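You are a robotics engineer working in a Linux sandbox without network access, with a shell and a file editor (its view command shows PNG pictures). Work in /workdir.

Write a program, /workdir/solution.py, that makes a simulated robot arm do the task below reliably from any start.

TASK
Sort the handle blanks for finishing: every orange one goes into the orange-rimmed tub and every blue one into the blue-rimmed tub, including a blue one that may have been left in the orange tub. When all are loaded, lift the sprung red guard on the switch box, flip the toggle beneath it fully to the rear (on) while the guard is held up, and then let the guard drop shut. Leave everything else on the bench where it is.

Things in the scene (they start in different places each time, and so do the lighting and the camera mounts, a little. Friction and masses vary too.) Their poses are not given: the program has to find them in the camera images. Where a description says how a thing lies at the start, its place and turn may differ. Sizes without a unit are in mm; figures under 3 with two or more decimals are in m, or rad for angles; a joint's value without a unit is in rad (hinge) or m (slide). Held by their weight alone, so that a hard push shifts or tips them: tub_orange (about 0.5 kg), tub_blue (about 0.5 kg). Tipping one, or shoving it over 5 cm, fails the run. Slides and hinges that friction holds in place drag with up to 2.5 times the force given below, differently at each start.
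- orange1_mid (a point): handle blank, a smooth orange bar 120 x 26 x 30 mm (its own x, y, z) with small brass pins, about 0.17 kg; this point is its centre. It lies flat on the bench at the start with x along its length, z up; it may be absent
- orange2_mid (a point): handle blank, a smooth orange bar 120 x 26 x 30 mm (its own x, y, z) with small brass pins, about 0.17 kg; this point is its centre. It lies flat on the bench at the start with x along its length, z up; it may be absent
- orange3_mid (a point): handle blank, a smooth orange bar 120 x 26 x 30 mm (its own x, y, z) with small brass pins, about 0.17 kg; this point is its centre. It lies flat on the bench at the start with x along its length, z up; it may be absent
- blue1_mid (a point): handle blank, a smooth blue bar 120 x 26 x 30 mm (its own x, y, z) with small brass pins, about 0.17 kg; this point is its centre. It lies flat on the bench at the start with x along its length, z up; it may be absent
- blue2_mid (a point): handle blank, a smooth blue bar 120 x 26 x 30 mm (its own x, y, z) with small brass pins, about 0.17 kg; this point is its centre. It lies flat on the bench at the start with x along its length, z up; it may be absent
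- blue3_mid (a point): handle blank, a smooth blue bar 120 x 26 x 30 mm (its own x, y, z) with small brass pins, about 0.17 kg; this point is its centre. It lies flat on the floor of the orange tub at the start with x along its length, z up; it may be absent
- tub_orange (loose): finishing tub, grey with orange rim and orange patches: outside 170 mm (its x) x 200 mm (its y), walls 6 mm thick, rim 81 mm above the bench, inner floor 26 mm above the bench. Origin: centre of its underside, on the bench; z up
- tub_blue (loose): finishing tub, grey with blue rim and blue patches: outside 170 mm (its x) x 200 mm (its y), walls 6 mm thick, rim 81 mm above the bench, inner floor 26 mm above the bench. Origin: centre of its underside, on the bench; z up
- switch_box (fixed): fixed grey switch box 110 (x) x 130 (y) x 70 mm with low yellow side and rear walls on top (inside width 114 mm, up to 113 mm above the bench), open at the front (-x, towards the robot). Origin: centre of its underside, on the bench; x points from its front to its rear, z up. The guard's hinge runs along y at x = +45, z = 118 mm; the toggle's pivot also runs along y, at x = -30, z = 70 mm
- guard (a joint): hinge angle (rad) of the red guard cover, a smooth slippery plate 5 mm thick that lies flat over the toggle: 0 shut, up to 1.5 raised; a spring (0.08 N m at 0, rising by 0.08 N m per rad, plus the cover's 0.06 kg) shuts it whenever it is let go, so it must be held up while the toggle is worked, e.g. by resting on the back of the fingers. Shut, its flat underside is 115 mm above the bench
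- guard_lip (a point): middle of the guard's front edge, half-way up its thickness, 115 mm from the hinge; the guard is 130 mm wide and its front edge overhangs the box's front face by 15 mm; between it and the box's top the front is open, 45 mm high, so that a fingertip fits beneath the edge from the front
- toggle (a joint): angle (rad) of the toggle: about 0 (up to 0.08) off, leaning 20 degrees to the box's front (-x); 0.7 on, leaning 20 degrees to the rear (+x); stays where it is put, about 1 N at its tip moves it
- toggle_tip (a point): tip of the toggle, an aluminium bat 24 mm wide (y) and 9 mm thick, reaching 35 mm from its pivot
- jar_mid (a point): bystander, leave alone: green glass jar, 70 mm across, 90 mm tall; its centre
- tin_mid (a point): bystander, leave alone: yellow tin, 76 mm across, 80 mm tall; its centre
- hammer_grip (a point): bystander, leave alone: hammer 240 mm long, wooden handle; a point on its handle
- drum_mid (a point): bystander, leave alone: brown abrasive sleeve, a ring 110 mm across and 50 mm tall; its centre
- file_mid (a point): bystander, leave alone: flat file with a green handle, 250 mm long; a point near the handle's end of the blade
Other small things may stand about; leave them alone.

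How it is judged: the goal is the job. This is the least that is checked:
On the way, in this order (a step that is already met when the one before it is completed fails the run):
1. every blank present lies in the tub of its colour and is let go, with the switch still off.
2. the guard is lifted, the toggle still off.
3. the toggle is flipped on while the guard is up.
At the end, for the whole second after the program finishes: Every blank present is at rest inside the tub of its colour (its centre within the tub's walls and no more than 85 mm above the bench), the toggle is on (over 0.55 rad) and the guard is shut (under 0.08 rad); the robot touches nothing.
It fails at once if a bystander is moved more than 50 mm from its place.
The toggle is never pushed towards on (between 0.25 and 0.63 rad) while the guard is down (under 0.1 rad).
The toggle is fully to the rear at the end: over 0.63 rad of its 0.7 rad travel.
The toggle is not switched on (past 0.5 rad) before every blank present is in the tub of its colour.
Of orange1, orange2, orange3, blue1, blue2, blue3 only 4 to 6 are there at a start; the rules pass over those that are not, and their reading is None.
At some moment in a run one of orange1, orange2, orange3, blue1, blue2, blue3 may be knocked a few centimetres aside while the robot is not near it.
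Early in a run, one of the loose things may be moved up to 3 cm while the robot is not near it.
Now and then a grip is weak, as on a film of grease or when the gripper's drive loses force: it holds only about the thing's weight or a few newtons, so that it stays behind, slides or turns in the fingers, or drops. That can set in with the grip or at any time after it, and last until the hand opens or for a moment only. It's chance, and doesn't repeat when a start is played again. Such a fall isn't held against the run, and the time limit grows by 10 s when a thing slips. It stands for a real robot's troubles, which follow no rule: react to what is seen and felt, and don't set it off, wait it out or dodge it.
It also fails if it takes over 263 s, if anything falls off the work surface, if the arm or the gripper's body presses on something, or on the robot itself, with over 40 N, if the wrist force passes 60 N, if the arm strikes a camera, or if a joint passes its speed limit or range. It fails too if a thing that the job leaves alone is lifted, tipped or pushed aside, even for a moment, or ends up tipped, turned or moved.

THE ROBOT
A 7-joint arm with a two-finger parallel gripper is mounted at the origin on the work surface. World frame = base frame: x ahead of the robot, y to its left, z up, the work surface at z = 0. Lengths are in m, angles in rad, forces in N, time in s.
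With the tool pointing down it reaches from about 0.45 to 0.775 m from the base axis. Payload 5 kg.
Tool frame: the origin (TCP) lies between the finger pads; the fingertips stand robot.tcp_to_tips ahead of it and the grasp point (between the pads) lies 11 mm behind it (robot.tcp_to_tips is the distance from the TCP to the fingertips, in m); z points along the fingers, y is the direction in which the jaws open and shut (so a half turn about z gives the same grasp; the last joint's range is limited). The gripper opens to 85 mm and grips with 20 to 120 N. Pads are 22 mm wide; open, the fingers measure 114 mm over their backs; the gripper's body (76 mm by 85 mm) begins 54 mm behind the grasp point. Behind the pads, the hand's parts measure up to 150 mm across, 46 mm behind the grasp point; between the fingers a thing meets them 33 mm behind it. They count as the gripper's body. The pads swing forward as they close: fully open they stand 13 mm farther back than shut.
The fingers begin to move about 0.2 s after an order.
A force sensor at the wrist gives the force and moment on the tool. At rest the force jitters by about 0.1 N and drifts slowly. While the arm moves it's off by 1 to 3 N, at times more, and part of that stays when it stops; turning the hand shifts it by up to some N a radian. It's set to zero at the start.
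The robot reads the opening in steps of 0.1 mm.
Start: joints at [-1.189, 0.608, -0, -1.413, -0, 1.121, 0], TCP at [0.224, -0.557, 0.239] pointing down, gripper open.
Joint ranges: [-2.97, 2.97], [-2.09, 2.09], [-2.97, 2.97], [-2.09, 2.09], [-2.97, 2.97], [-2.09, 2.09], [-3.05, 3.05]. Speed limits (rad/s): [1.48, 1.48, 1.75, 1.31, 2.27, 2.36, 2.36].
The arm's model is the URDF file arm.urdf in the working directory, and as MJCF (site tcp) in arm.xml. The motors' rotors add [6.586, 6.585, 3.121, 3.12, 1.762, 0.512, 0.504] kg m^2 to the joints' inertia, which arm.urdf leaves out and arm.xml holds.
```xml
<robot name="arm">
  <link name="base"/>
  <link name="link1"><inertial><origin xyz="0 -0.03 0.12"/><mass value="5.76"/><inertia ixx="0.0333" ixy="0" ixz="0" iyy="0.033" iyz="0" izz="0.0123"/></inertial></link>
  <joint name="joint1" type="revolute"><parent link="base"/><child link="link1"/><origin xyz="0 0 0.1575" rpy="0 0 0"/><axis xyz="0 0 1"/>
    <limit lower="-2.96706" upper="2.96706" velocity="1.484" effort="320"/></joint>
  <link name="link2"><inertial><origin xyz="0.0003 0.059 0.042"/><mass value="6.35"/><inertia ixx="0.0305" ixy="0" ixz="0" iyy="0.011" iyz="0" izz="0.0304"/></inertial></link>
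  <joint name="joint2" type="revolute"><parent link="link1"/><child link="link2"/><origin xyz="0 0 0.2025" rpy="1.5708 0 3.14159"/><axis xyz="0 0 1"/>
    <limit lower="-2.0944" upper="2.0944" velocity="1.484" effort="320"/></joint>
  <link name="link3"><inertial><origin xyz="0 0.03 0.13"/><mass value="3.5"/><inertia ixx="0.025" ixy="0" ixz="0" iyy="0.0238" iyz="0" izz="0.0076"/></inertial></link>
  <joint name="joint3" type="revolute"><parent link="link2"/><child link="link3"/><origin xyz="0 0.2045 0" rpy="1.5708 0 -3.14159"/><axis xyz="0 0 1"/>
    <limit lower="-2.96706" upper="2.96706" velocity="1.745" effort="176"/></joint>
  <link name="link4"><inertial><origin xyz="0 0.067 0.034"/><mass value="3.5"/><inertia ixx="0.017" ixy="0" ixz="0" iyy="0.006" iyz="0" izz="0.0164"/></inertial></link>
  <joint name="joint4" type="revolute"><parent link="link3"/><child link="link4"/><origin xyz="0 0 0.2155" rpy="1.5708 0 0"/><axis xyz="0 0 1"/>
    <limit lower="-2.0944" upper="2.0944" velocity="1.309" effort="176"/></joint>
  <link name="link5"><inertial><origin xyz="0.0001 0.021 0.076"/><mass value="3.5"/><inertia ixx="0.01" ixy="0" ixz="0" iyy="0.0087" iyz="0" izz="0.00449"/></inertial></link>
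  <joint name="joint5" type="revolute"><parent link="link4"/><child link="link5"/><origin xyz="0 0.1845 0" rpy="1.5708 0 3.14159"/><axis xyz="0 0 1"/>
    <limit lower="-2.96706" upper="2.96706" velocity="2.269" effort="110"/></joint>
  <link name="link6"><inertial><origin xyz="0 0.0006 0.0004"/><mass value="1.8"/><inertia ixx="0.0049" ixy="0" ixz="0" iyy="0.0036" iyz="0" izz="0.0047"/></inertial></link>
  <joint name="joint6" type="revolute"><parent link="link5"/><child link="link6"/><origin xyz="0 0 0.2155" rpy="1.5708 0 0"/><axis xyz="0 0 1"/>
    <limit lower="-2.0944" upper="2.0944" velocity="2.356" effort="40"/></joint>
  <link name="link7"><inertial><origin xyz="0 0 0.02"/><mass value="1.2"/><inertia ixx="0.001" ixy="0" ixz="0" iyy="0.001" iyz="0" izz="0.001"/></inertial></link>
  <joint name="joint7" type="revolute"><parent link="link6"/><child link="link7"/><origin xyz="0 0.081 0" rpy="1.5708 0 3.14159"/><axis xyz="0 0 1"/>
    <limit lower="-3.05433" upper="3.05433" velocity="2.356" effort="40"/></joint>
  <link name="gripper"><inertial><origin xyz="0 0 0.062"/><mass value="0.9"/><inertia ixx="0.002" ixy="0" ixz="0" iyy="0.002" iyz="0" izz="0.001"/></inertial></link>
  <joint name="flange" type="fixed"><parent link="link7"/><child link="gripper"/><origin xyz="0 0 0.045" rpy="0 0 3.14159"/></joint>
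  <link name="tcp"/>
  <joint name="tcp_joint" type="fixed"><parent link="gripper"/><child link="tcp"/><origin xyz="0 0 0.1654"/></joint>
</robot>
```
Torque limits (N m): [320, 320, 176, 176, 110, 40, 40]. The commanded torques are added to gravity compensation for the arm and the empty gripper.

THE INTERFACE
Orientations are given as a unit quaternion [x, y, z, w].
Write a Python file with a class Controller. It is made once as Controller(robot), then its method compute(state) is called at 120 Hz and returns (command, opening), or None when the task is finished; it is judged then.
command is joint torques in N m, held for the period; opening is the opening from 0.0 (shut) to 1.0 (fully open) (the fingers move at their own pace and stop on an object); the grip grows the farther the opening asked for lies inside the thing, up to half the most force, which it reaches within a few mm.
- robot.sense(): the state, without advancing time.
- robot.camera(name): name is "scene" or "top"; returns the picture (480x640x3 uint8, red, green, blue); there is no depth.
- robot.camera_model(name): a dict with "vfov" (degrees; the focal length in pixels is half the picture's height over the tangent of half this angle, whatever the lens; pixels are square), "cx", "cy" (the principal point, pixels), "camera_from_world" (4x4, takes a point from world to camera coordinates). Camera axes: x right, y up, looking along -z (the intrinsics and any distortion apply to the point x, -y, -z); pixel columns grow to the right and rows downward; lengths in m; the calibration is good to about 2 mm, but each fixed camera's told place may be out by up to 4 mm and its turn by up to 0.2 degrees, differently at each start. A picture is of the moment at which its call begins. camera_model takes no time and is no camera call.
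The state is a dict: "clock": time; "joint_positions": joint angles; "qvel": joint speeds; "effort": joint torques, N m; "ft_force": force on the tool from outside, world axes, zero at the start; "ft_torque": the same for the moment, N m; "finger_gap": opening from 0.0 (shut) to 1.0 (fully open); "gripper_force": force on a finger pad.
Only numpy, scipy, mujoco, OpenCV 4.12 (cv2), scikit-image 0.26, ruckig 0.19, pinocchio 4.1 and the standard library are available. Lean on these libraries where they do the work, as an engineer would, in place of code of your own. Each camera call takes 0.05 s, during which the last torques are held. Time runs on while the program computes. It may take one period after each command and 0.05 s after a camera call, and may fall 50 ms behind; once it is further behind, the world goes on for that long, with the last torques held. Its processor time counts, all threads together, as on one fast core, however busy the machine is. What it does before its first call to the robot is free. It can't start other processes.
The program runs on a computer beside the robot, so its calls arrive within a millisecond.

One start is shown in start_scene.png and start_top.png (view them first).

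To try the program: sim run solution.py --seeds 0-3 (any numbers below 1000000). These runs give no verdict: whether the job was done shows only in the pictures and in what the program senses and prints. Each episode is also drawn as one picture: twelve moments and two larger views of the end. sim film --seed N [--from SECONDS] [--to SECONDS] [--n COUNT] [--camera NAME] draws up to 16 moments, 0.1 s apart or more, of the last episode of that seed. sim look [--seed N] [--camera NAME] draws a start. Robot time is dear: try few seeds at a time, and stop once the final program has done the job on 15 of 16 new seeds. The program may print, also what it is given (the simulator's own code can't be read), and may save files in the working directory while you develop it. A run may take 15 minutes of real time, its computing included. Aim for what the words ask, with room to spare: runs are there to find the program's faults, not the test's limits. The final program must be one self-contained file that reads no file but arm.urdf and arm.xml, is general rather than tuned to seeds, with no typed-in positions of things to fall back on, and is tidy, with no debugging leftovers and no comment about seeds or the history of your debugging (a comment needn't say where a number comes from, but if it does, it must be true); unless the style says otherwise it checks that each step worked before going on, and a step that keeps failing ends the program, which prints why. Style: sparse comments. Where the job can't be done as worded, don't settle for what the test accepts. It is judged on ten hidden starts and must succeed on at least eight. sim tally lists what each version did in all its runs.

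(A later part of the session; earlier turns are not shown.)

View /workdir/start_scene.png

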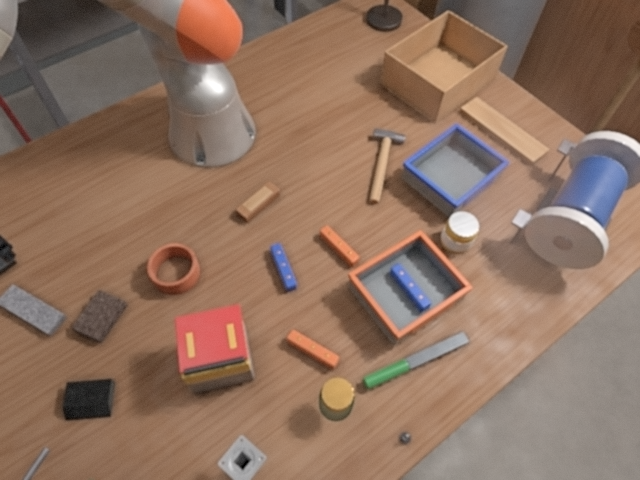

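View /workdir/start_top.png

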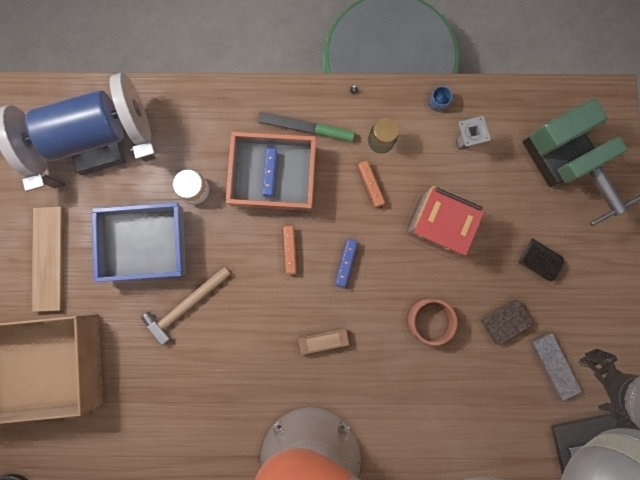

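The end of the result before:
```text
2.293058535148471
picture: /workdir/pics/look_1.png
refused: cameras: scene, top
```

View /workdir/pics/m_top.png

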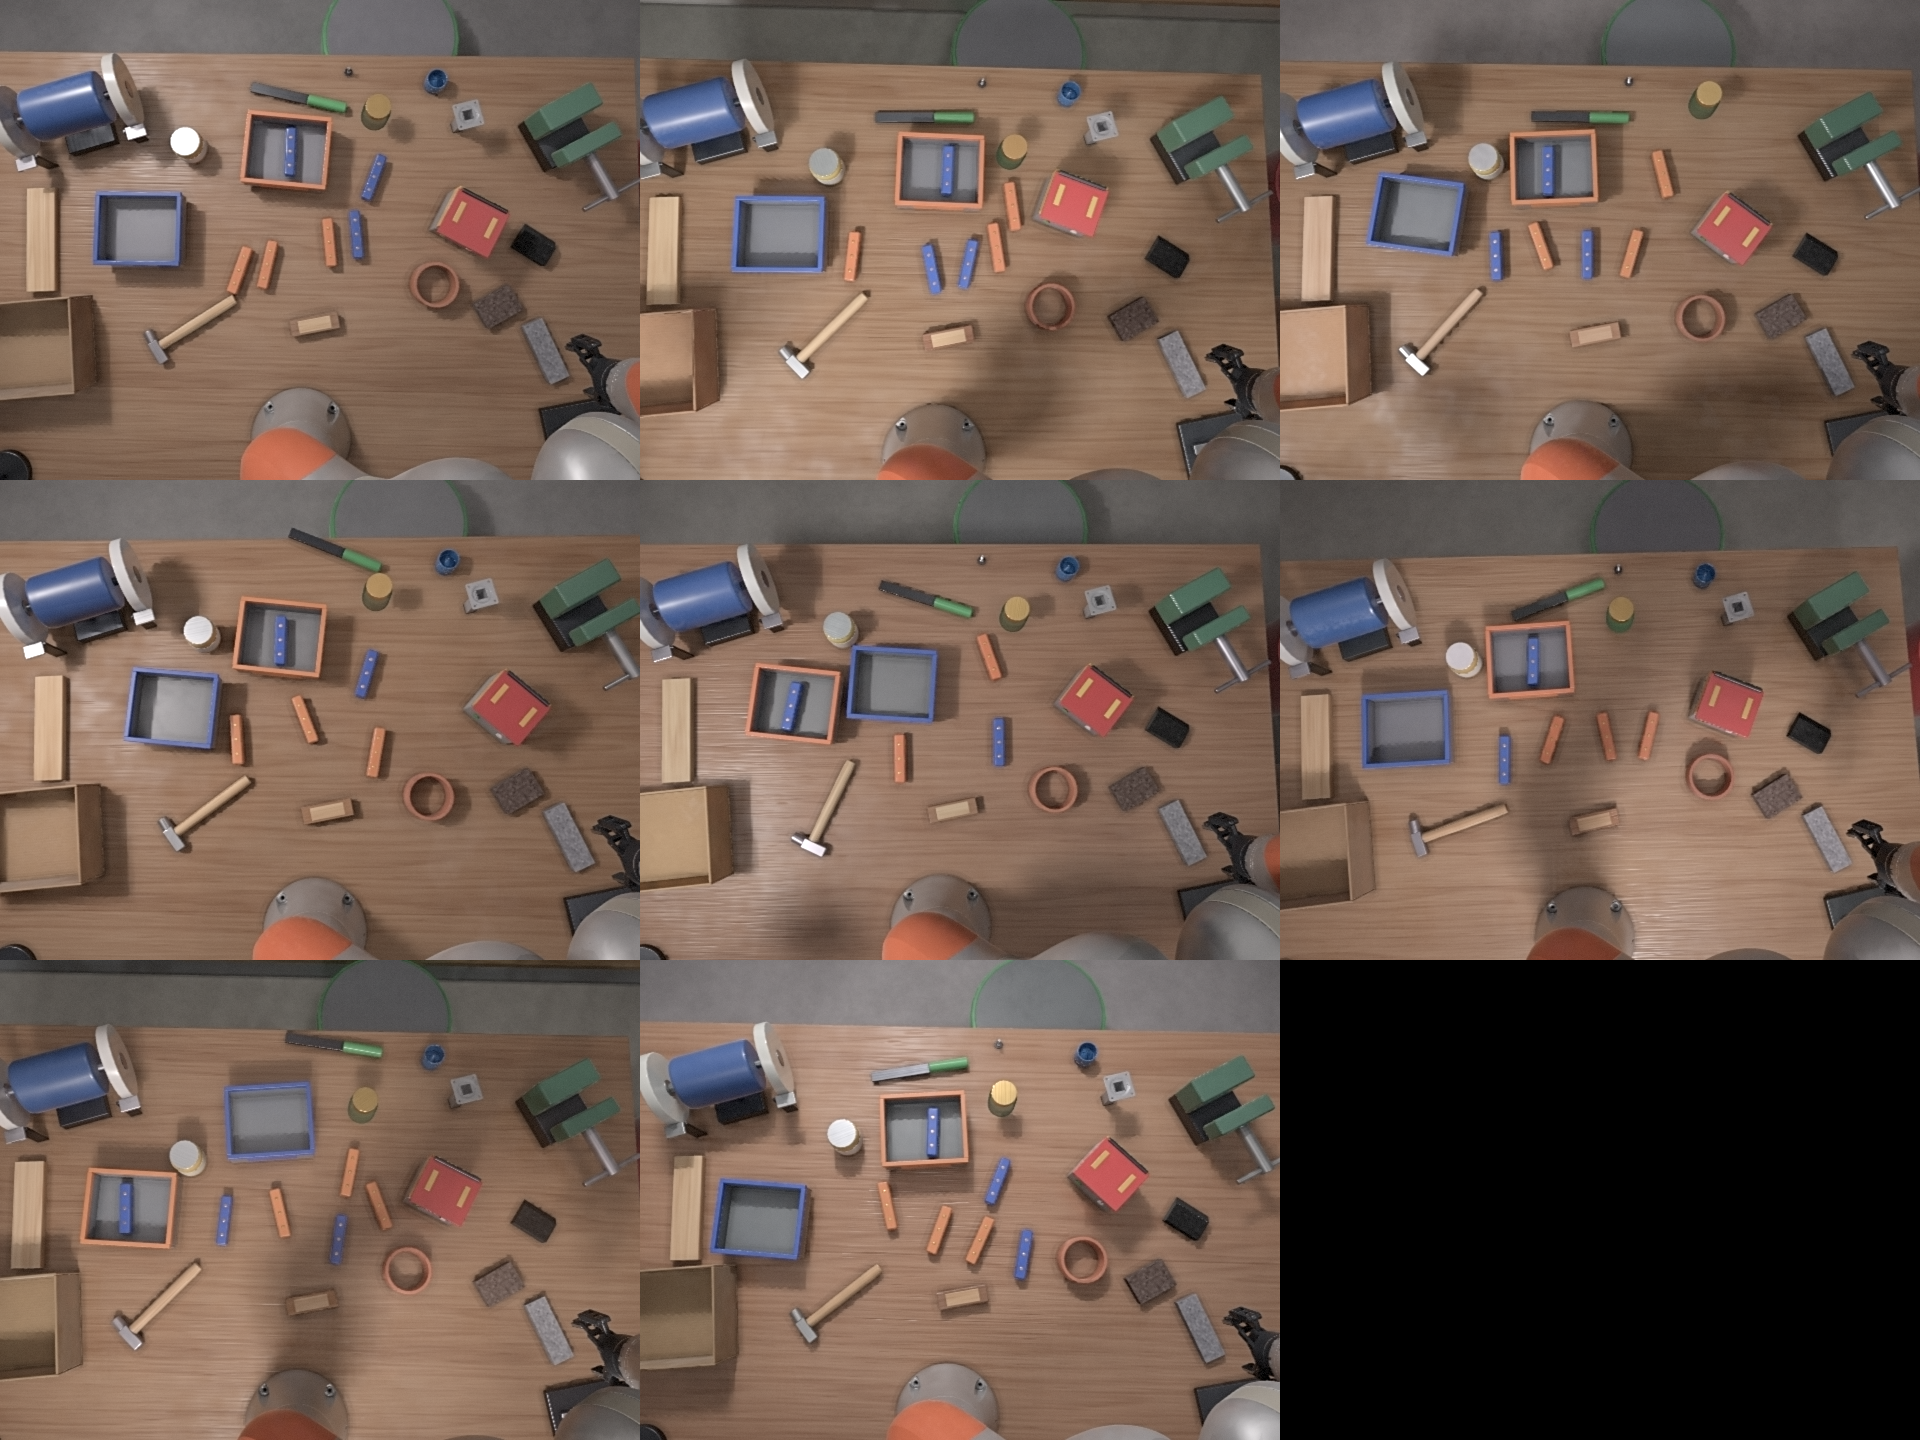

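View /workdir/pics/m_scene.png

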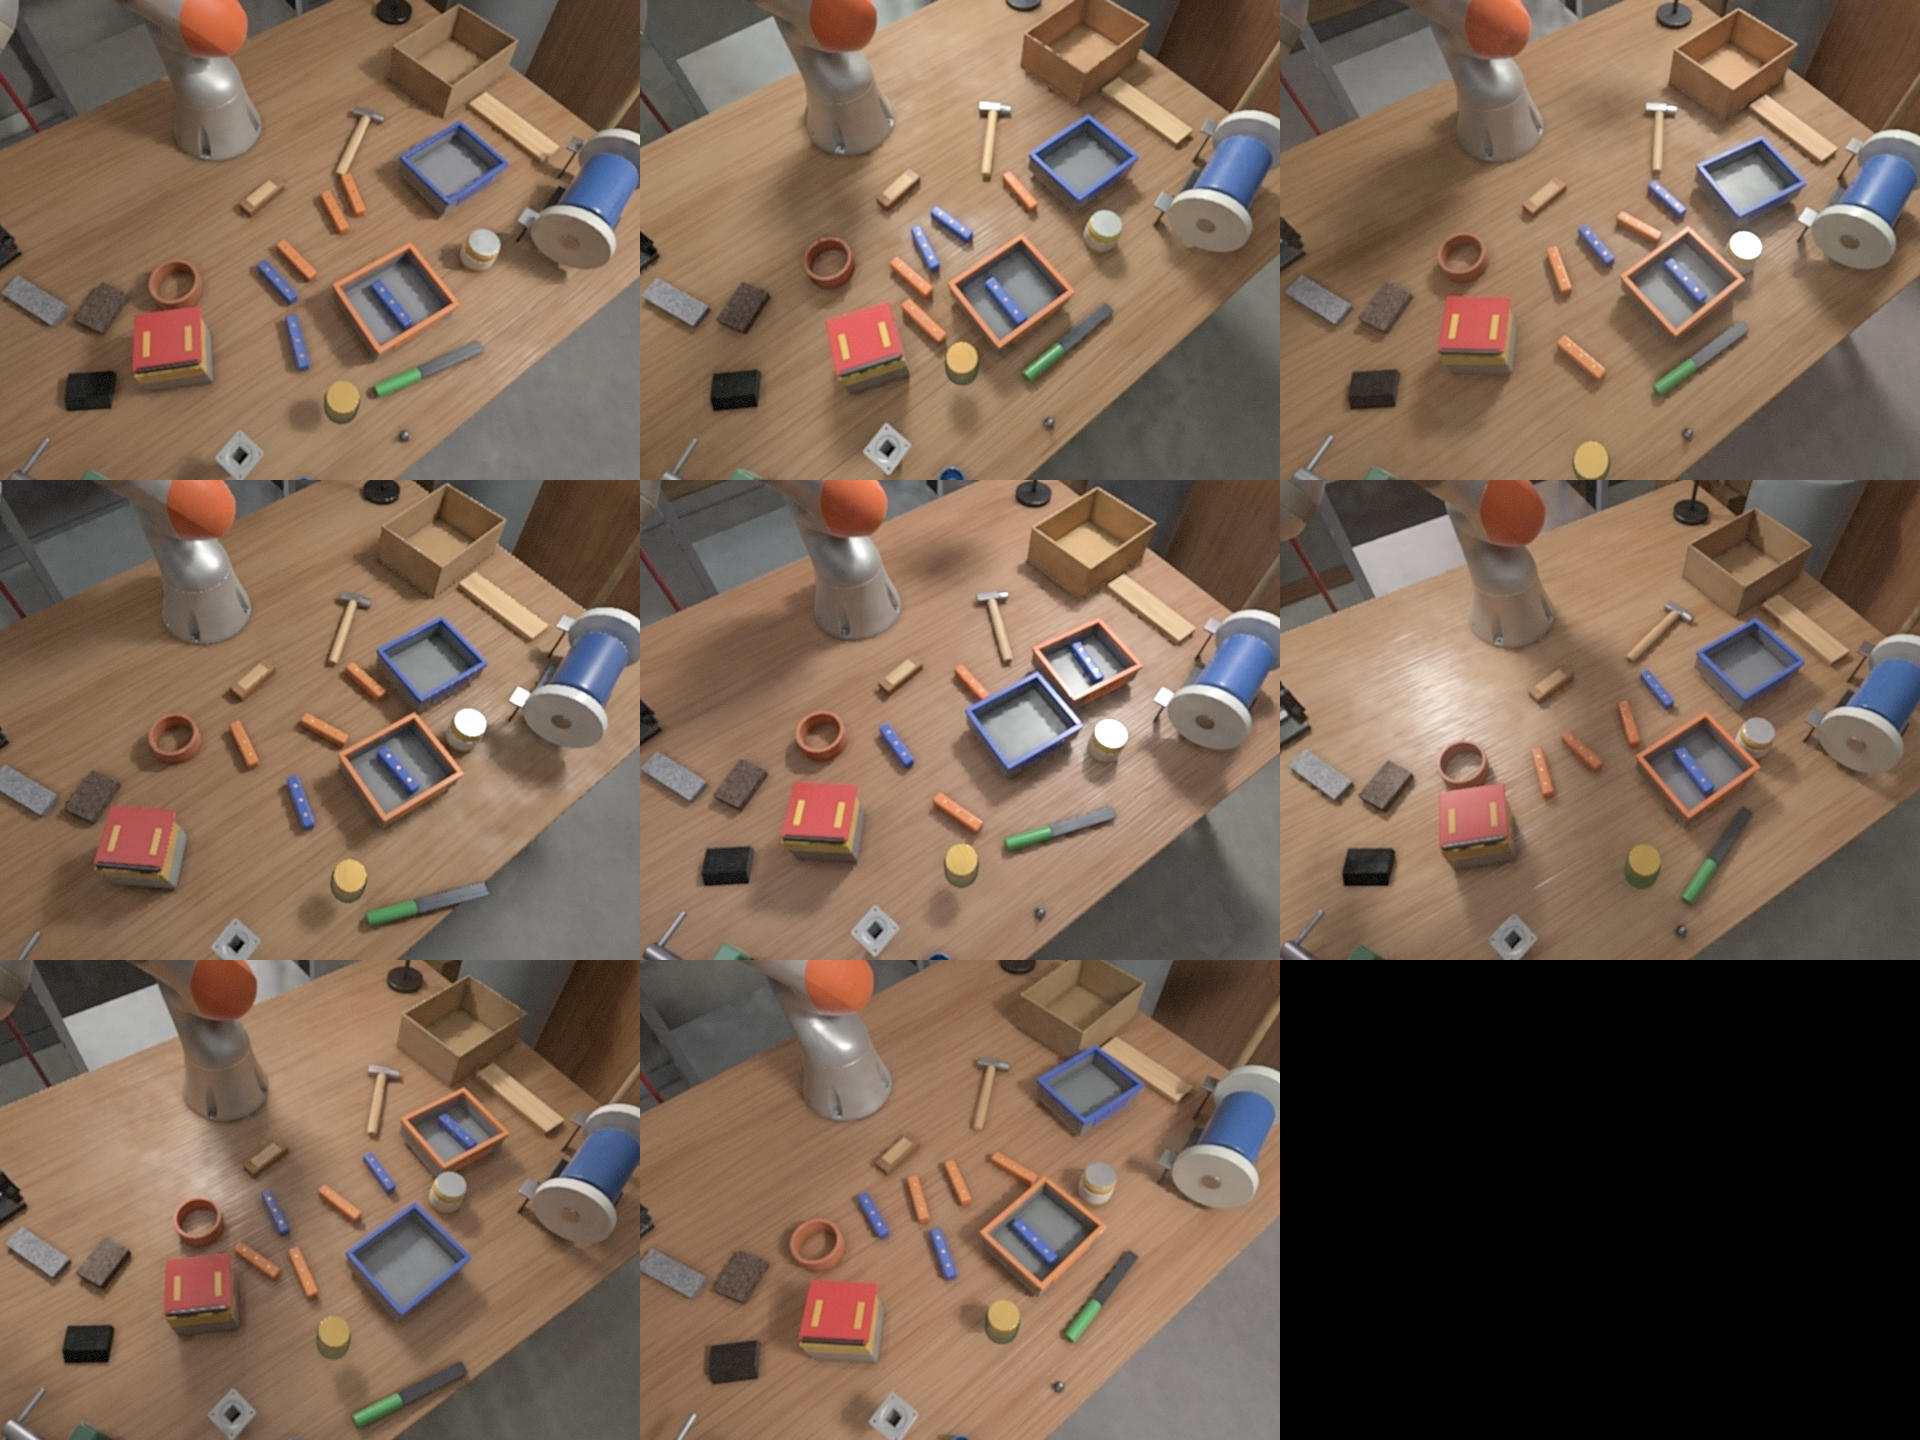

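```bash
cd /workdir; cat > z.py <<'E'
import pickle,glob,cv2,numpy as np
D=[pickle.load(open(f,'rb')) for f in sorted(glob.glob('data/g*.pkl'))]
def crop(i,c,x,y,s=70): 
    im=np.pad(D[i][c][0],((100,100),(100,100),(0,0)));x+=100;y+=100
    return cv2.resize(im[y-s:y+s,x-s:x+s,::-1],(560,560),interpolation=cv2.INTER_CUBIC)
cv2.imwrite('pics/z.png',np.vstack([np.hstack([crop(0,'top',465,230),crop(0,'scene',175,340),crop(0,'top',600,370)]),np.hstack([crop(0,'top',290,160),crop(0,'scene',395,295),crop(0,'top',250,270)])]))
hsv=cv2.cvtColor(D[0]['top'][0],cv2.COLOR_RGB2HSV)
for n,(x,y) in dict(o=(329,236),o2=(267,258),b=(356,226),red=(470,222),ring=(433,264),bench=(380,300),rim=(285,186),brim=(140,265),ham=(200,318),arm=(290,450)).items(): print(n,D[0]['top'][0][y,x],hsv[y,x])
E
python z.py
```

View /workdir/pics/z.png

```text
o [202 132 100] [  9 129 202]
o2 [204 135 104] [  9 125 204]
b [ 82 100 158] [113 123 158]
red [173  82  82] [  0 134 173]
ring [149 109  94] [  8  94 149]
bench [147 119  99] [ 13  83 147]
rim [128  74  51] [  9 153 128]
brim [75 73 95] [123  59  95]
ham [203 173 144] [ 15  74 203]
arm [198 110  82] [  7 149 198]
```

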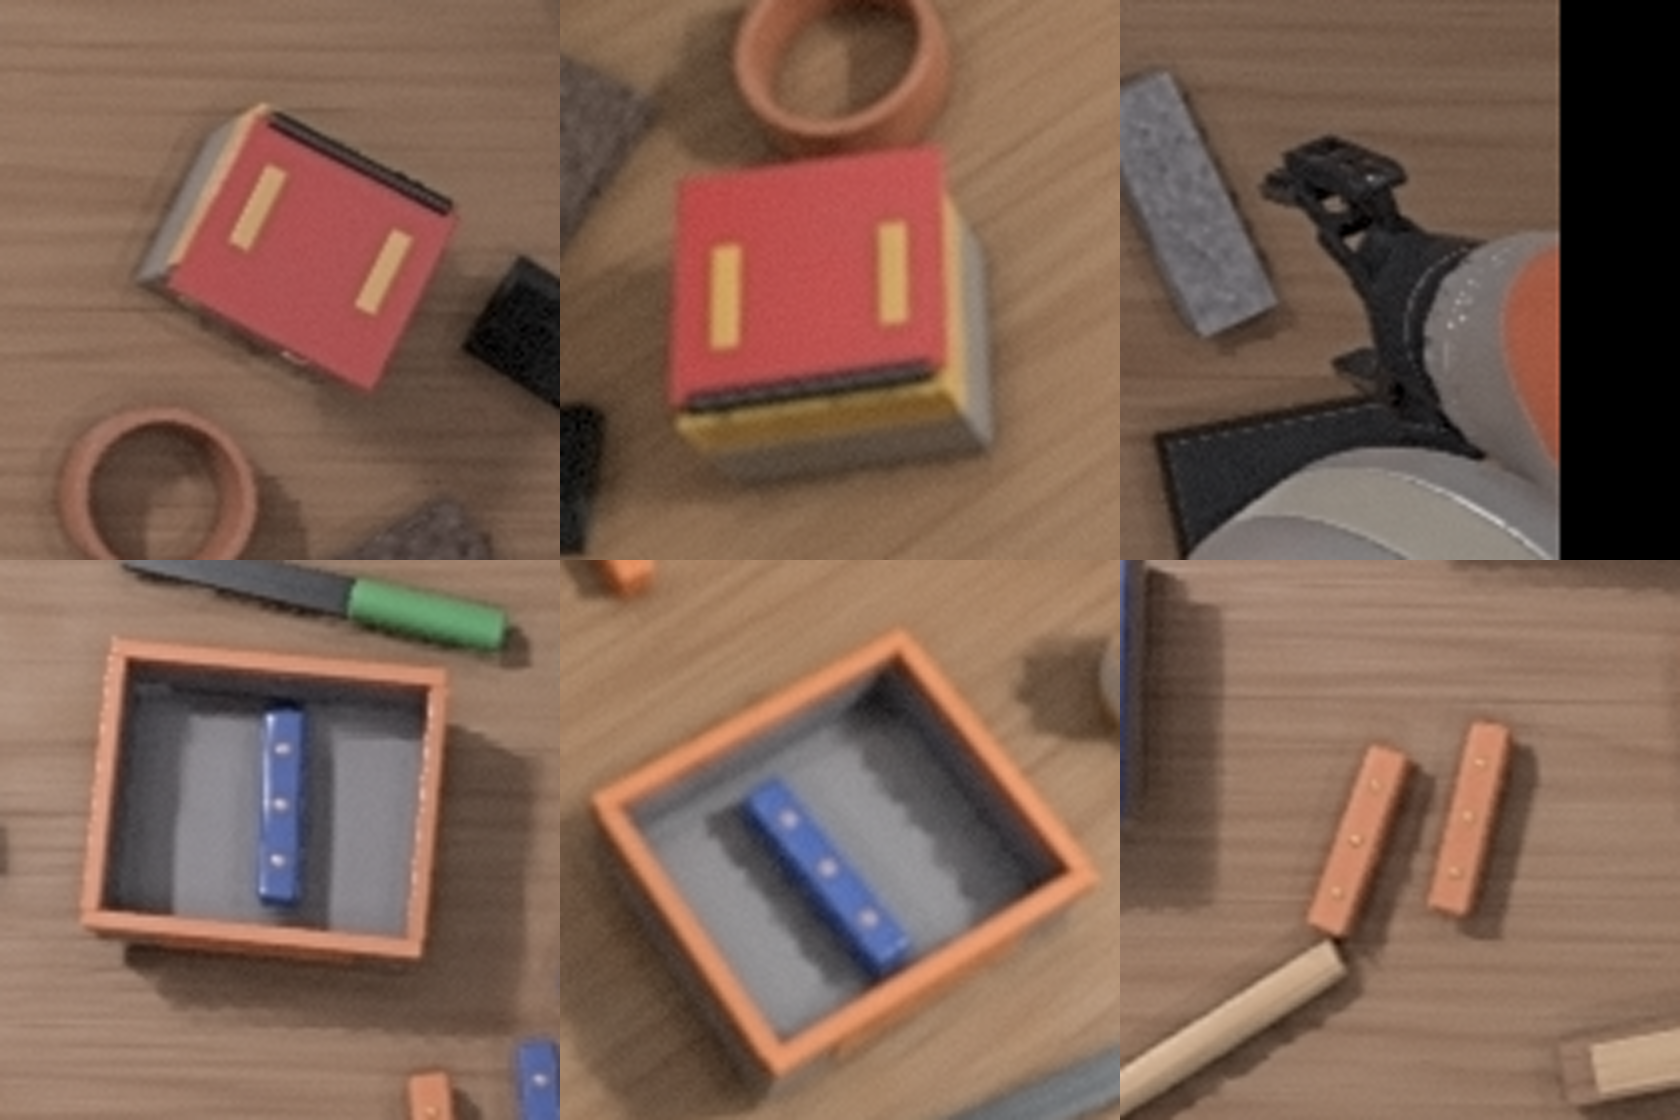

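```bash
cd /workdir; cat > f.py <<'E'
import pickle,glob,cv2,numpy as np
D=[pickle.load(open(f,'rb')) for f in sorted(glob.glob('data/g*.pkl'))]
rows=[]
for i,c in ((0,'top'),(4,'scene'),(5,'scene')):
    im=D[i][c][0].astype(np.float32)+8; L=np.log(cv2.GaussianBlur(im,(0,0),0.6))
    rg=L[...,0]-L[...,1]; gb=L[...,1]-L[...,2]
    m=np.median(rg[100:400,100:540]); n=np.median(gb[100:400,100:540]); print(m,n)
    f=lambda a,lo,hi: cv2.applyColorMap(np.clip((a-lo)/(hi-lo)*255,0,255).astype(np.uint8),cv2.COLORMAP_TURBO)
    rows.append(np.hstack([f(rg-m,-.1,.4),f(gb,-.6,.6),f(rg+gb,-.8,1)]))
cv2.imwrite('pics/z.png',np.vstack(rows))
E
python f.py
cat > hand.py <<'E'
import numpy as np, mujoco, pickle
class Controller:
    def __init__(s, robot):
        s.m=mujoco.MjModel.from_xml_path('arm.xml'); s.m.opt.gravity[:]=0; s.d=mujoco.MjData(s.m)
        s.r=robot; s.q=robot.sense()['joint_positions'].copy(); s.g=s.run(); s.op=1; s.log=[]; s.pics=[]
    def go(s,q,T):
        q0=s.q; d=np.array(q)-q0; t0=s.st['clock']
        while (u:=(s.st['clock']-t0)/T)<1+.5/T:
            u=min(u,1)
            yield q0+d*(10*u**3-15*u**4+6*u**5), d*(30*u**2-60*u**3+30*u**4)/T, d*(60*u-180*u**2+120*u**3)/T**2
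        s.q=np.array(q)
    def snap(s): s.pics.append((s.r.camera('top'),s.r.camera_model('top'),s.st))
    def run(s):
        q=np.array([0,-.6,0,-1.27,0,.9,0.]); s.op=0
        yield from s.go(q,2.4); s.snap()
        q[6]=np.pi/2
        yield from s.go(q,1.6); s.snap()
        s.op=.5
        yield from s.go(q,.6); s.snap()
        q[6]=0
        yield from s.go(q,1.6); s.snap()
        pickle.dump((s.log,s.pics),open('data/hand.pkl','wb'))
    def compute(s,st):
        s.st=st
        o=next(s.g,None)
        if o is None: return None
        q,v,a=o; d=s.d
        d.qpos[:]=st['joint_positions']; d.qvel[:]=v; d.qacc[:]=a+900*(q-d.qpos)+54*(v-st['qvel'])
        mujoco.mj_inverse(s.m,d)
        s.log.append((st,q,v,a,d.qfrc_inverse.copy(),s.op))
        return d.qfrc_inverse.copy(), s.op
E
sim run hand.py --seeds 0
cat > h2.py <<'E'
import pickle,numpy as np,cv2,mujoco
np.set_printoptions(precision=2,suppress=True,linewidth=200)
log,pics=pickle.load(open('data/hand.pkl','rb'))
for st,q,v,a,t,op in log[::20]: print('%.2f'%st['clock'],(q-st['joint_positions'])*1e3,t,st['ft_force'],op,'%.1f'%(st['finger_gap']*85),'%.1f'%st['gripper_force'])
m=mujoco.MjModel.from_xml_path('arm.xml');d=mujoco.MjData(m);out=[]
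for im,cm,st in pics:
    d.qpos[:]=st['joint_positions'];mujoco.mj_kinematics(m,d);R=d.site_xmat[0].reshape(3,3);p=d.site_xpos[0]+.008*R[:,2]
    k=0 if abs(R[2,0])<.5 else 1
    u,w=np.meshgrid(np.arange(-90,90,.25),np.arange(-10,210,.25))
    P=p+u[...,None]*1e-3*R[:,k]-w[...,None]*1e-3*R[:,2]
    T=cm['camera_from_world'];C=P@T[:3,:3].T+T[:3,3];f=240/np.tan(np.radians(cm['vfov']/2))
    o=cv2.remap(im[...,::-1],(cm['cx']+f*C[...,0]/-C[...,2]).astype('f'),(cm['cy']-f*C[...,1]/-C[...,2]).astype('f'),cv2.INTER_CUBIC)
    o=(255*(o/255)**.6).astype(np.uint8)
    o[40::80,::3]=(0,255,255);o[::3,40::80]=(0,255,255);out.append(o)
cv2.imwrite('pics/h.png',np.vstack([np.hstack(out[:2]),np.hstack(out[2:])]))
E
python h2.py
```

View /workdir/pics/z.png

View /workdir/pics/h.png

```text
0.21346378 0.17326713
0.20860505 0.17454386
0.20730758 0.21037245
seed 0: ran (9.62 s, 0.05 s of it while the program computed)
  peaks (forces smoothed over 0.04 s; joint_speed as a share of its limit): {'wrist_N': 2.76, 'joint_speed': 0.78}
seed 0 drawn, picture: /workdir/pics/film_9_0.png
1 run
0.00 [0. 0. 0. 0. 0. 0. 0.] [ 1.51  0.6   0.71 -0.02 -0.08 -0.12 -0.01] [0. 0. 0.] 0 84.9 0.0
0.17 [ 0.06 -0.02 -0.04  0.03 -0.02 -0.01 -0.01] [ 5.03 -9.02  0.77  1.23  0.04 -0.11 -0.07] [-0.96 -0.06 -0.15] 0 84.9 0.0
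0.33 [ 0.05  0.02 -0.03 -0.02 -0.03  0.01  0.04] [ 10.44 -10.88   1.36   1.43   0.3   -0.13   0.04] [-1.97 -0.36 -1.28] 0 68.3 0.0
0.50 [ 0.08 -0.04 -0.02  0.01 -0.05 -0.04  0.  ] [ 12.9  -15.87   2.05   1.81   0.06  -0.14   0.04] [-1.6  -0.86 -1.09] 0 43.7 0.0
0.67 [ 0.17 -0.07 -0.09 -0.1  -0.02 -0.08 -0.02] [  9.92 -14.     1.34   1.16   0.02  -0.05   0.01] [-1.09 -0.88 -1.03] 0 17.5 0.0
0.83 [ 0.1  -0.06 -0.11 -0.09 -0.06 -0.11  0.02] [  8.07 -13.31   0.81   0.83   0.3    0.07  -0.  ] [-1.77 -3.03 -1.4 ] 0 0.0 0.0
1.00 [ 0.18 -0.13 -0.12 -0.07 -0.09 -0.09  0.  ] [  5.   -10.26  -0.93   0.38  -0.21   0.22   0.  ] [ 2.04 -1.01 -1.59] 0 0.0 0.0
1.17 [ 0.28 -0.14 -0.15 -0.14 -0.07 -0.12  0.04] [ 2.44 -6.8  -2.27 -0.09 -0.28  0.22  0.02] [ 3.27 -1.03 -1.09] 0 0.0 0.0
1.33 [ 0.33 -0.12 -0.13 -0.08  0.02 -0.13  0.01] [-0.16 -1.36 -2.97 -0.99 -0.22  0.28 -0.03] [-0.07  1.38 -0.48] 0 0.0 0.0
1.50 [ 0.32 -0.14 -0.1  -0.08 -0.03 -0.09 -0.01] [-2.27  2.69 -2.53 -1.45  0.04  0.2  -0.02] [1.66 3.31 0.8 ] 0 0.0 0.0
1.67 [ 0.32 -0.12 -0.07 -0.13 -0.02 -0.07  0.06] [-4.01  8.79 -1.38 -2.29 -0.07  0.23 -0.02] [0.72 0.43 1.02] 0 0.0 0.0
1.83 [ 0.2  -0.05 -0.04 -0.1   0.03 -0.05 -0.03] [-5.4  11.11 -1.14 -2.07 -0.04  0.24 -0.06] [-1.2   1.43  0.49] 0 0.0 0.0
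2.00 [ 0.22 -0.08 -0.04 -0.01  0.02 -0.09  0.  ] [-5.43 11.45 -0.46 -1.89 -0.06  0.15 -0.06] [-1.51  0.4   0.39] 0 -0.0 0.0
2.17 [ 0.1  -0.02  0.04 -0.05 -0.   -0.04 -0.05] [-5.36  9.38  0.25 -2.27 -0.    0.14  0.02] [-1.78  0.08 -0.57] 0 -0.0 0.0
2.33 [ 0.06 -0.01  0.02  0.    0.03 -0.03 -0.03] [-1.89  5.09 -0.17 -1.16  0.01  0.05 -0.03] [-0.15  0.23 -0.63] 0 -0.0 0.0
2.50 [-0.01  0.    0.04 -0.01 -0.01  0.03  0.02] [ 0.25 -1.75 -0.25  0.67 -0.23 -0.05 -0.04] [-0.29 -0.61 -0.46] 0 0.0 0.0
2.67 [-0.02 -0.04 -0.03 -0.02 -0.04  0.02  0.  ] [ 0.54 -1.45 -0.47  0.29  0.1   0.01 -0.07] [-0.12 -0.37 -0.9 ] 0 0.0 0.0
2.83 [-0.02  0.    0.01 -0.03 -0.01  0.03 -0.04] [ 0.19  0.39  0.03  0.21 -0.06  0.01 -0.01] [-0.01 -0.15 -0.66] 0 0.0 0.0
3.05 [ 0.02  0.05 -0.04  0.    0.05  0.07  0.4 ] [ 1.2  -0.57  0.04  0.5   0.01 -0.05  1.3 ] [ 0.28 -0.4  -0.74] 0 -0.0 0.0
3.22 [-0.03  0.06  0.03  0.03 -0.    0.01  0.25] [-0.55 -0.05  0.77  0.71 -0.07 -0.08  2.05] [-0.43 -0.95 -0.2 ] 0 -0.0 0.0
3.38 [-0.    0.03  0.01  0.02 -0.01  0.01  0.48] [-0.48 -0.31  0.89 -0.34 -0.12  0.    2.03] [-0.36 -0.31 -0.92] 0 0.0 0.0
3.55 [-0.06  0.03 -0.04  0.   -0.05 -0.01  0.79] [-1.09  0.03  0.05  0.26 -0.13 -0.05  1.47] [ 0.19 -0.41 -1.1 ] 0 0.0 0.0
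3.72 [-0.01  0.02  0.05  0.06  0.03  0.03  0.95] [ 0.41 -1.02  0.12  0.39 -0.13 -0.01  0.6 ] [-0.34 -0.36 -0.18] 0 0.0 0.0
3.88 [-0.01  0.03  0.01 -0.01 -0.02 -0.05  0.91] [ 0.16 -0.16 -0.06  0.13  0.09  0.03 -0.23] [ 0.49  0.13 -0.04] 0 0.0 0.0
4.05 [ 0.01  0.02  0.03  0.01 -0.01  0.03  0.79] [-0.35 -0.26 -0.75  0.13  0.07 -0.02 -1.1 ] [ 0.52 -0.22  0.41] 0 0.0 0.0
4.22 [ 0.   -0.01 -0.   -0.    0.03  0.02  0.51] [ 0.47  0.43  0.29 -0.02  0.07  0.01 -1.4 ] [ 0.06 -0.17  0.81] 0 0.0 0.0
4.38 [-0.03  0.01 -0.    0.05 -0.02  0.03  0.26] [-1.13 -0.77  0.34 -0.1  -0.   -0.05 -0.89] [-0.26  0.29 -0.02] 0 0.0 0.0
4.55 [-0.03  0.1  -0.02  0.01  0.02  0.05  0.02] [ 0.39  1.59 -0.84 -0.28  0.04  0.03 -0.01] [-0.09 -0.06  0.31] 0 0.0 0.0
4.72 [ 0.01 -0.   -0.01  0.03  0.01 -0.01  0.02] [ 0.02  0.26  0.06 -0.17 -0.05 -0.04  0.08] [ 0.33  0.16 -0.02] 0 0.0 0.0
4.88 [ 0.04  0.01  0.01 -0.03  0.   -0.01  0.03] [-0.56 -0.81 -0.06  0.23 -0.08  0.02  0.  ] [-0.35 -0.06  0.5 ] 0 0.0 0.0
5.10 [ 0.13  0.05 -0.1   0.01  0.17  0.    0.11] [ 0.03 -0.25  0.77  0.17 -0.12  0.03  0.04] [-0.25 -0.16  0.29] 0.5 0.0 0.0
5.27 [ 0.04  0.02  0.    0.07 -0.03 -0.01  0.01] [ 0.92  0.45 -0.41 -0.06 -0.32 -0.08 -0.02] [0.1  0.02 0.41] 0.5 1.4 0.0
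5.43 [-0.01 -0.03  0.04  0.01  0.01 -0.02  0.02] [-0.27 -1.13  0.51  0.47  0.21  0.08 -0.08] [-0.19 -0.01  0.26] 0.5 25.6 0.0
5.60 [-0.03 -0.01  0.04  0.04  0.01  0.03  0.01] [-0.77 -1.94  0.65  0.2   0.01 -0.1   0.01] [-0.24 -0.24  0.51] 0.5 42.5 0.0
5.77 [ 0.01  0.    0.03 -0.02 -0.    0.06 -0.03] [ 0.01  0.28 -0.2   0.01 -0.23  0.02 -0.08] [-0.07 -0.14  0.38] 0.5 42.5 0.0
5.93 [ 0.05 -0.03 -0.03 -0.01  0.04 -0.03 -0.04] [ 0.88 -2.04  0.05 -0.4  -0.25  0.04  0.05] [-0.12  0.22  0.2 ] 0.5 42.5 0.0
6.10 [ 0.01 -0.01  0.04 -0.01  0.05  0.05 -0.04] [-0.74 -0.99 -0.26 -0.38  0.09 -0.   -0.06] [-0.07  0.17  0.58] 0.5 42.5 0.0
6.32 [-0.01  0.03  0.04  0.01 -0.04  0.07 -0.14] [ 0.65 -0.54  0.42 -0.05  0.05  0.13 -1.7 ] [-0.51 -0.13  0.87] 0.5 42.5 0.0
6.48 [ 0.03 -0.02 -0.02  0.02  0.01  0.02 -0.31] [-0.48 -0.02 -0.25  0.01 -0.02  0.01 -2.14] [-0.45 -0.19  0.2 ] 0.5 42.5 0.0
6.65 [-0.01 -0.01  0.01 -0.03  0.04 -0.02 -0.63] [-0.44 -0.18  0.09  0.25  0.13  0.   -1.99] [0.69 0.03 0.05] 0.5 42.5 0.0
6.82 [ 0.02 -0.02 -0.04 -0.01  0.02  0.01 -0.88] [ 0.13 -0.45 -0.08  0.16 -0.07 -0.04 -1.26] [ 0.39 -0.36 -0.29] 0.5 42.5 0.0
6.98 [ 0.01  0.02 -0.03 -0.01 -0.05 -0.   -0.86] [-0.85 -1.08 -0.03  0.39 -0.24 -0.01 -0.23] [0.07 0.34 0.15] 0.5 42.5 0.0
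7.15 [ 0.01 -0.07  0.02  0.05 -0.01 -0.04 -0.9 ] [-0.46 -1.73 -0.35  0.42 -0.11 -0.07  0.59] [0.55 0.58 0.7 ] 0.5 42.5 0.0
7.32 [-0.03  0.03 -0.02  0.   -0.01 -0.04 -0.75] [ 0.06 -0.62  0.91 -0.18  0.39 -0.08  1.38] [ 0.26  0.3  -0.45] 0.5 42.5 0.0
7.48 [-0.01  0.04 -0.01 -0.01 -0.01 -0.02 -0.43] [ 0.68  0.2  -0.13 -0.03 -0.31 -0.02  1.38] [ 0.07  0.23 -0.65] 0.5 42.5 0.0
7.65 [ 0.01 -0.01 -0.03 -0.01 -0.04 -0.01 -0.16] [ 0.82 -0.02  0.01  0.06 -0.07  0.    0.55] [-0.06 -0.12 -0.68] 0.5 42.5 0.0
7.82 [ 0.08 -0.03 -0.   -0.    0.06  0.03  0.02] [-0.08  0.75 -0.28 -0.28  0.04  0.11 -0.02] [ 0.35 -0.13 -0.66] 0.5 42.5 0.0
7.98 [ 0.    0.02 -0.01 -0.    0.01  0.01  0.  ] [ 0.44  0.5   0.02 -0.12 -0.06 -0.03  0.04] [ 0.18 -0.01 -0.63] 0.5 42.5 0.0
8.15 [-0.01 -0.03  0.04  0.01 -0.04 -0.02  0.02] [-0.37  0.07  0.12 -0.26  0.27  0.01 -0.02] [ 0.4   0.06 -0.76] 0.5 42.5 0.0
```

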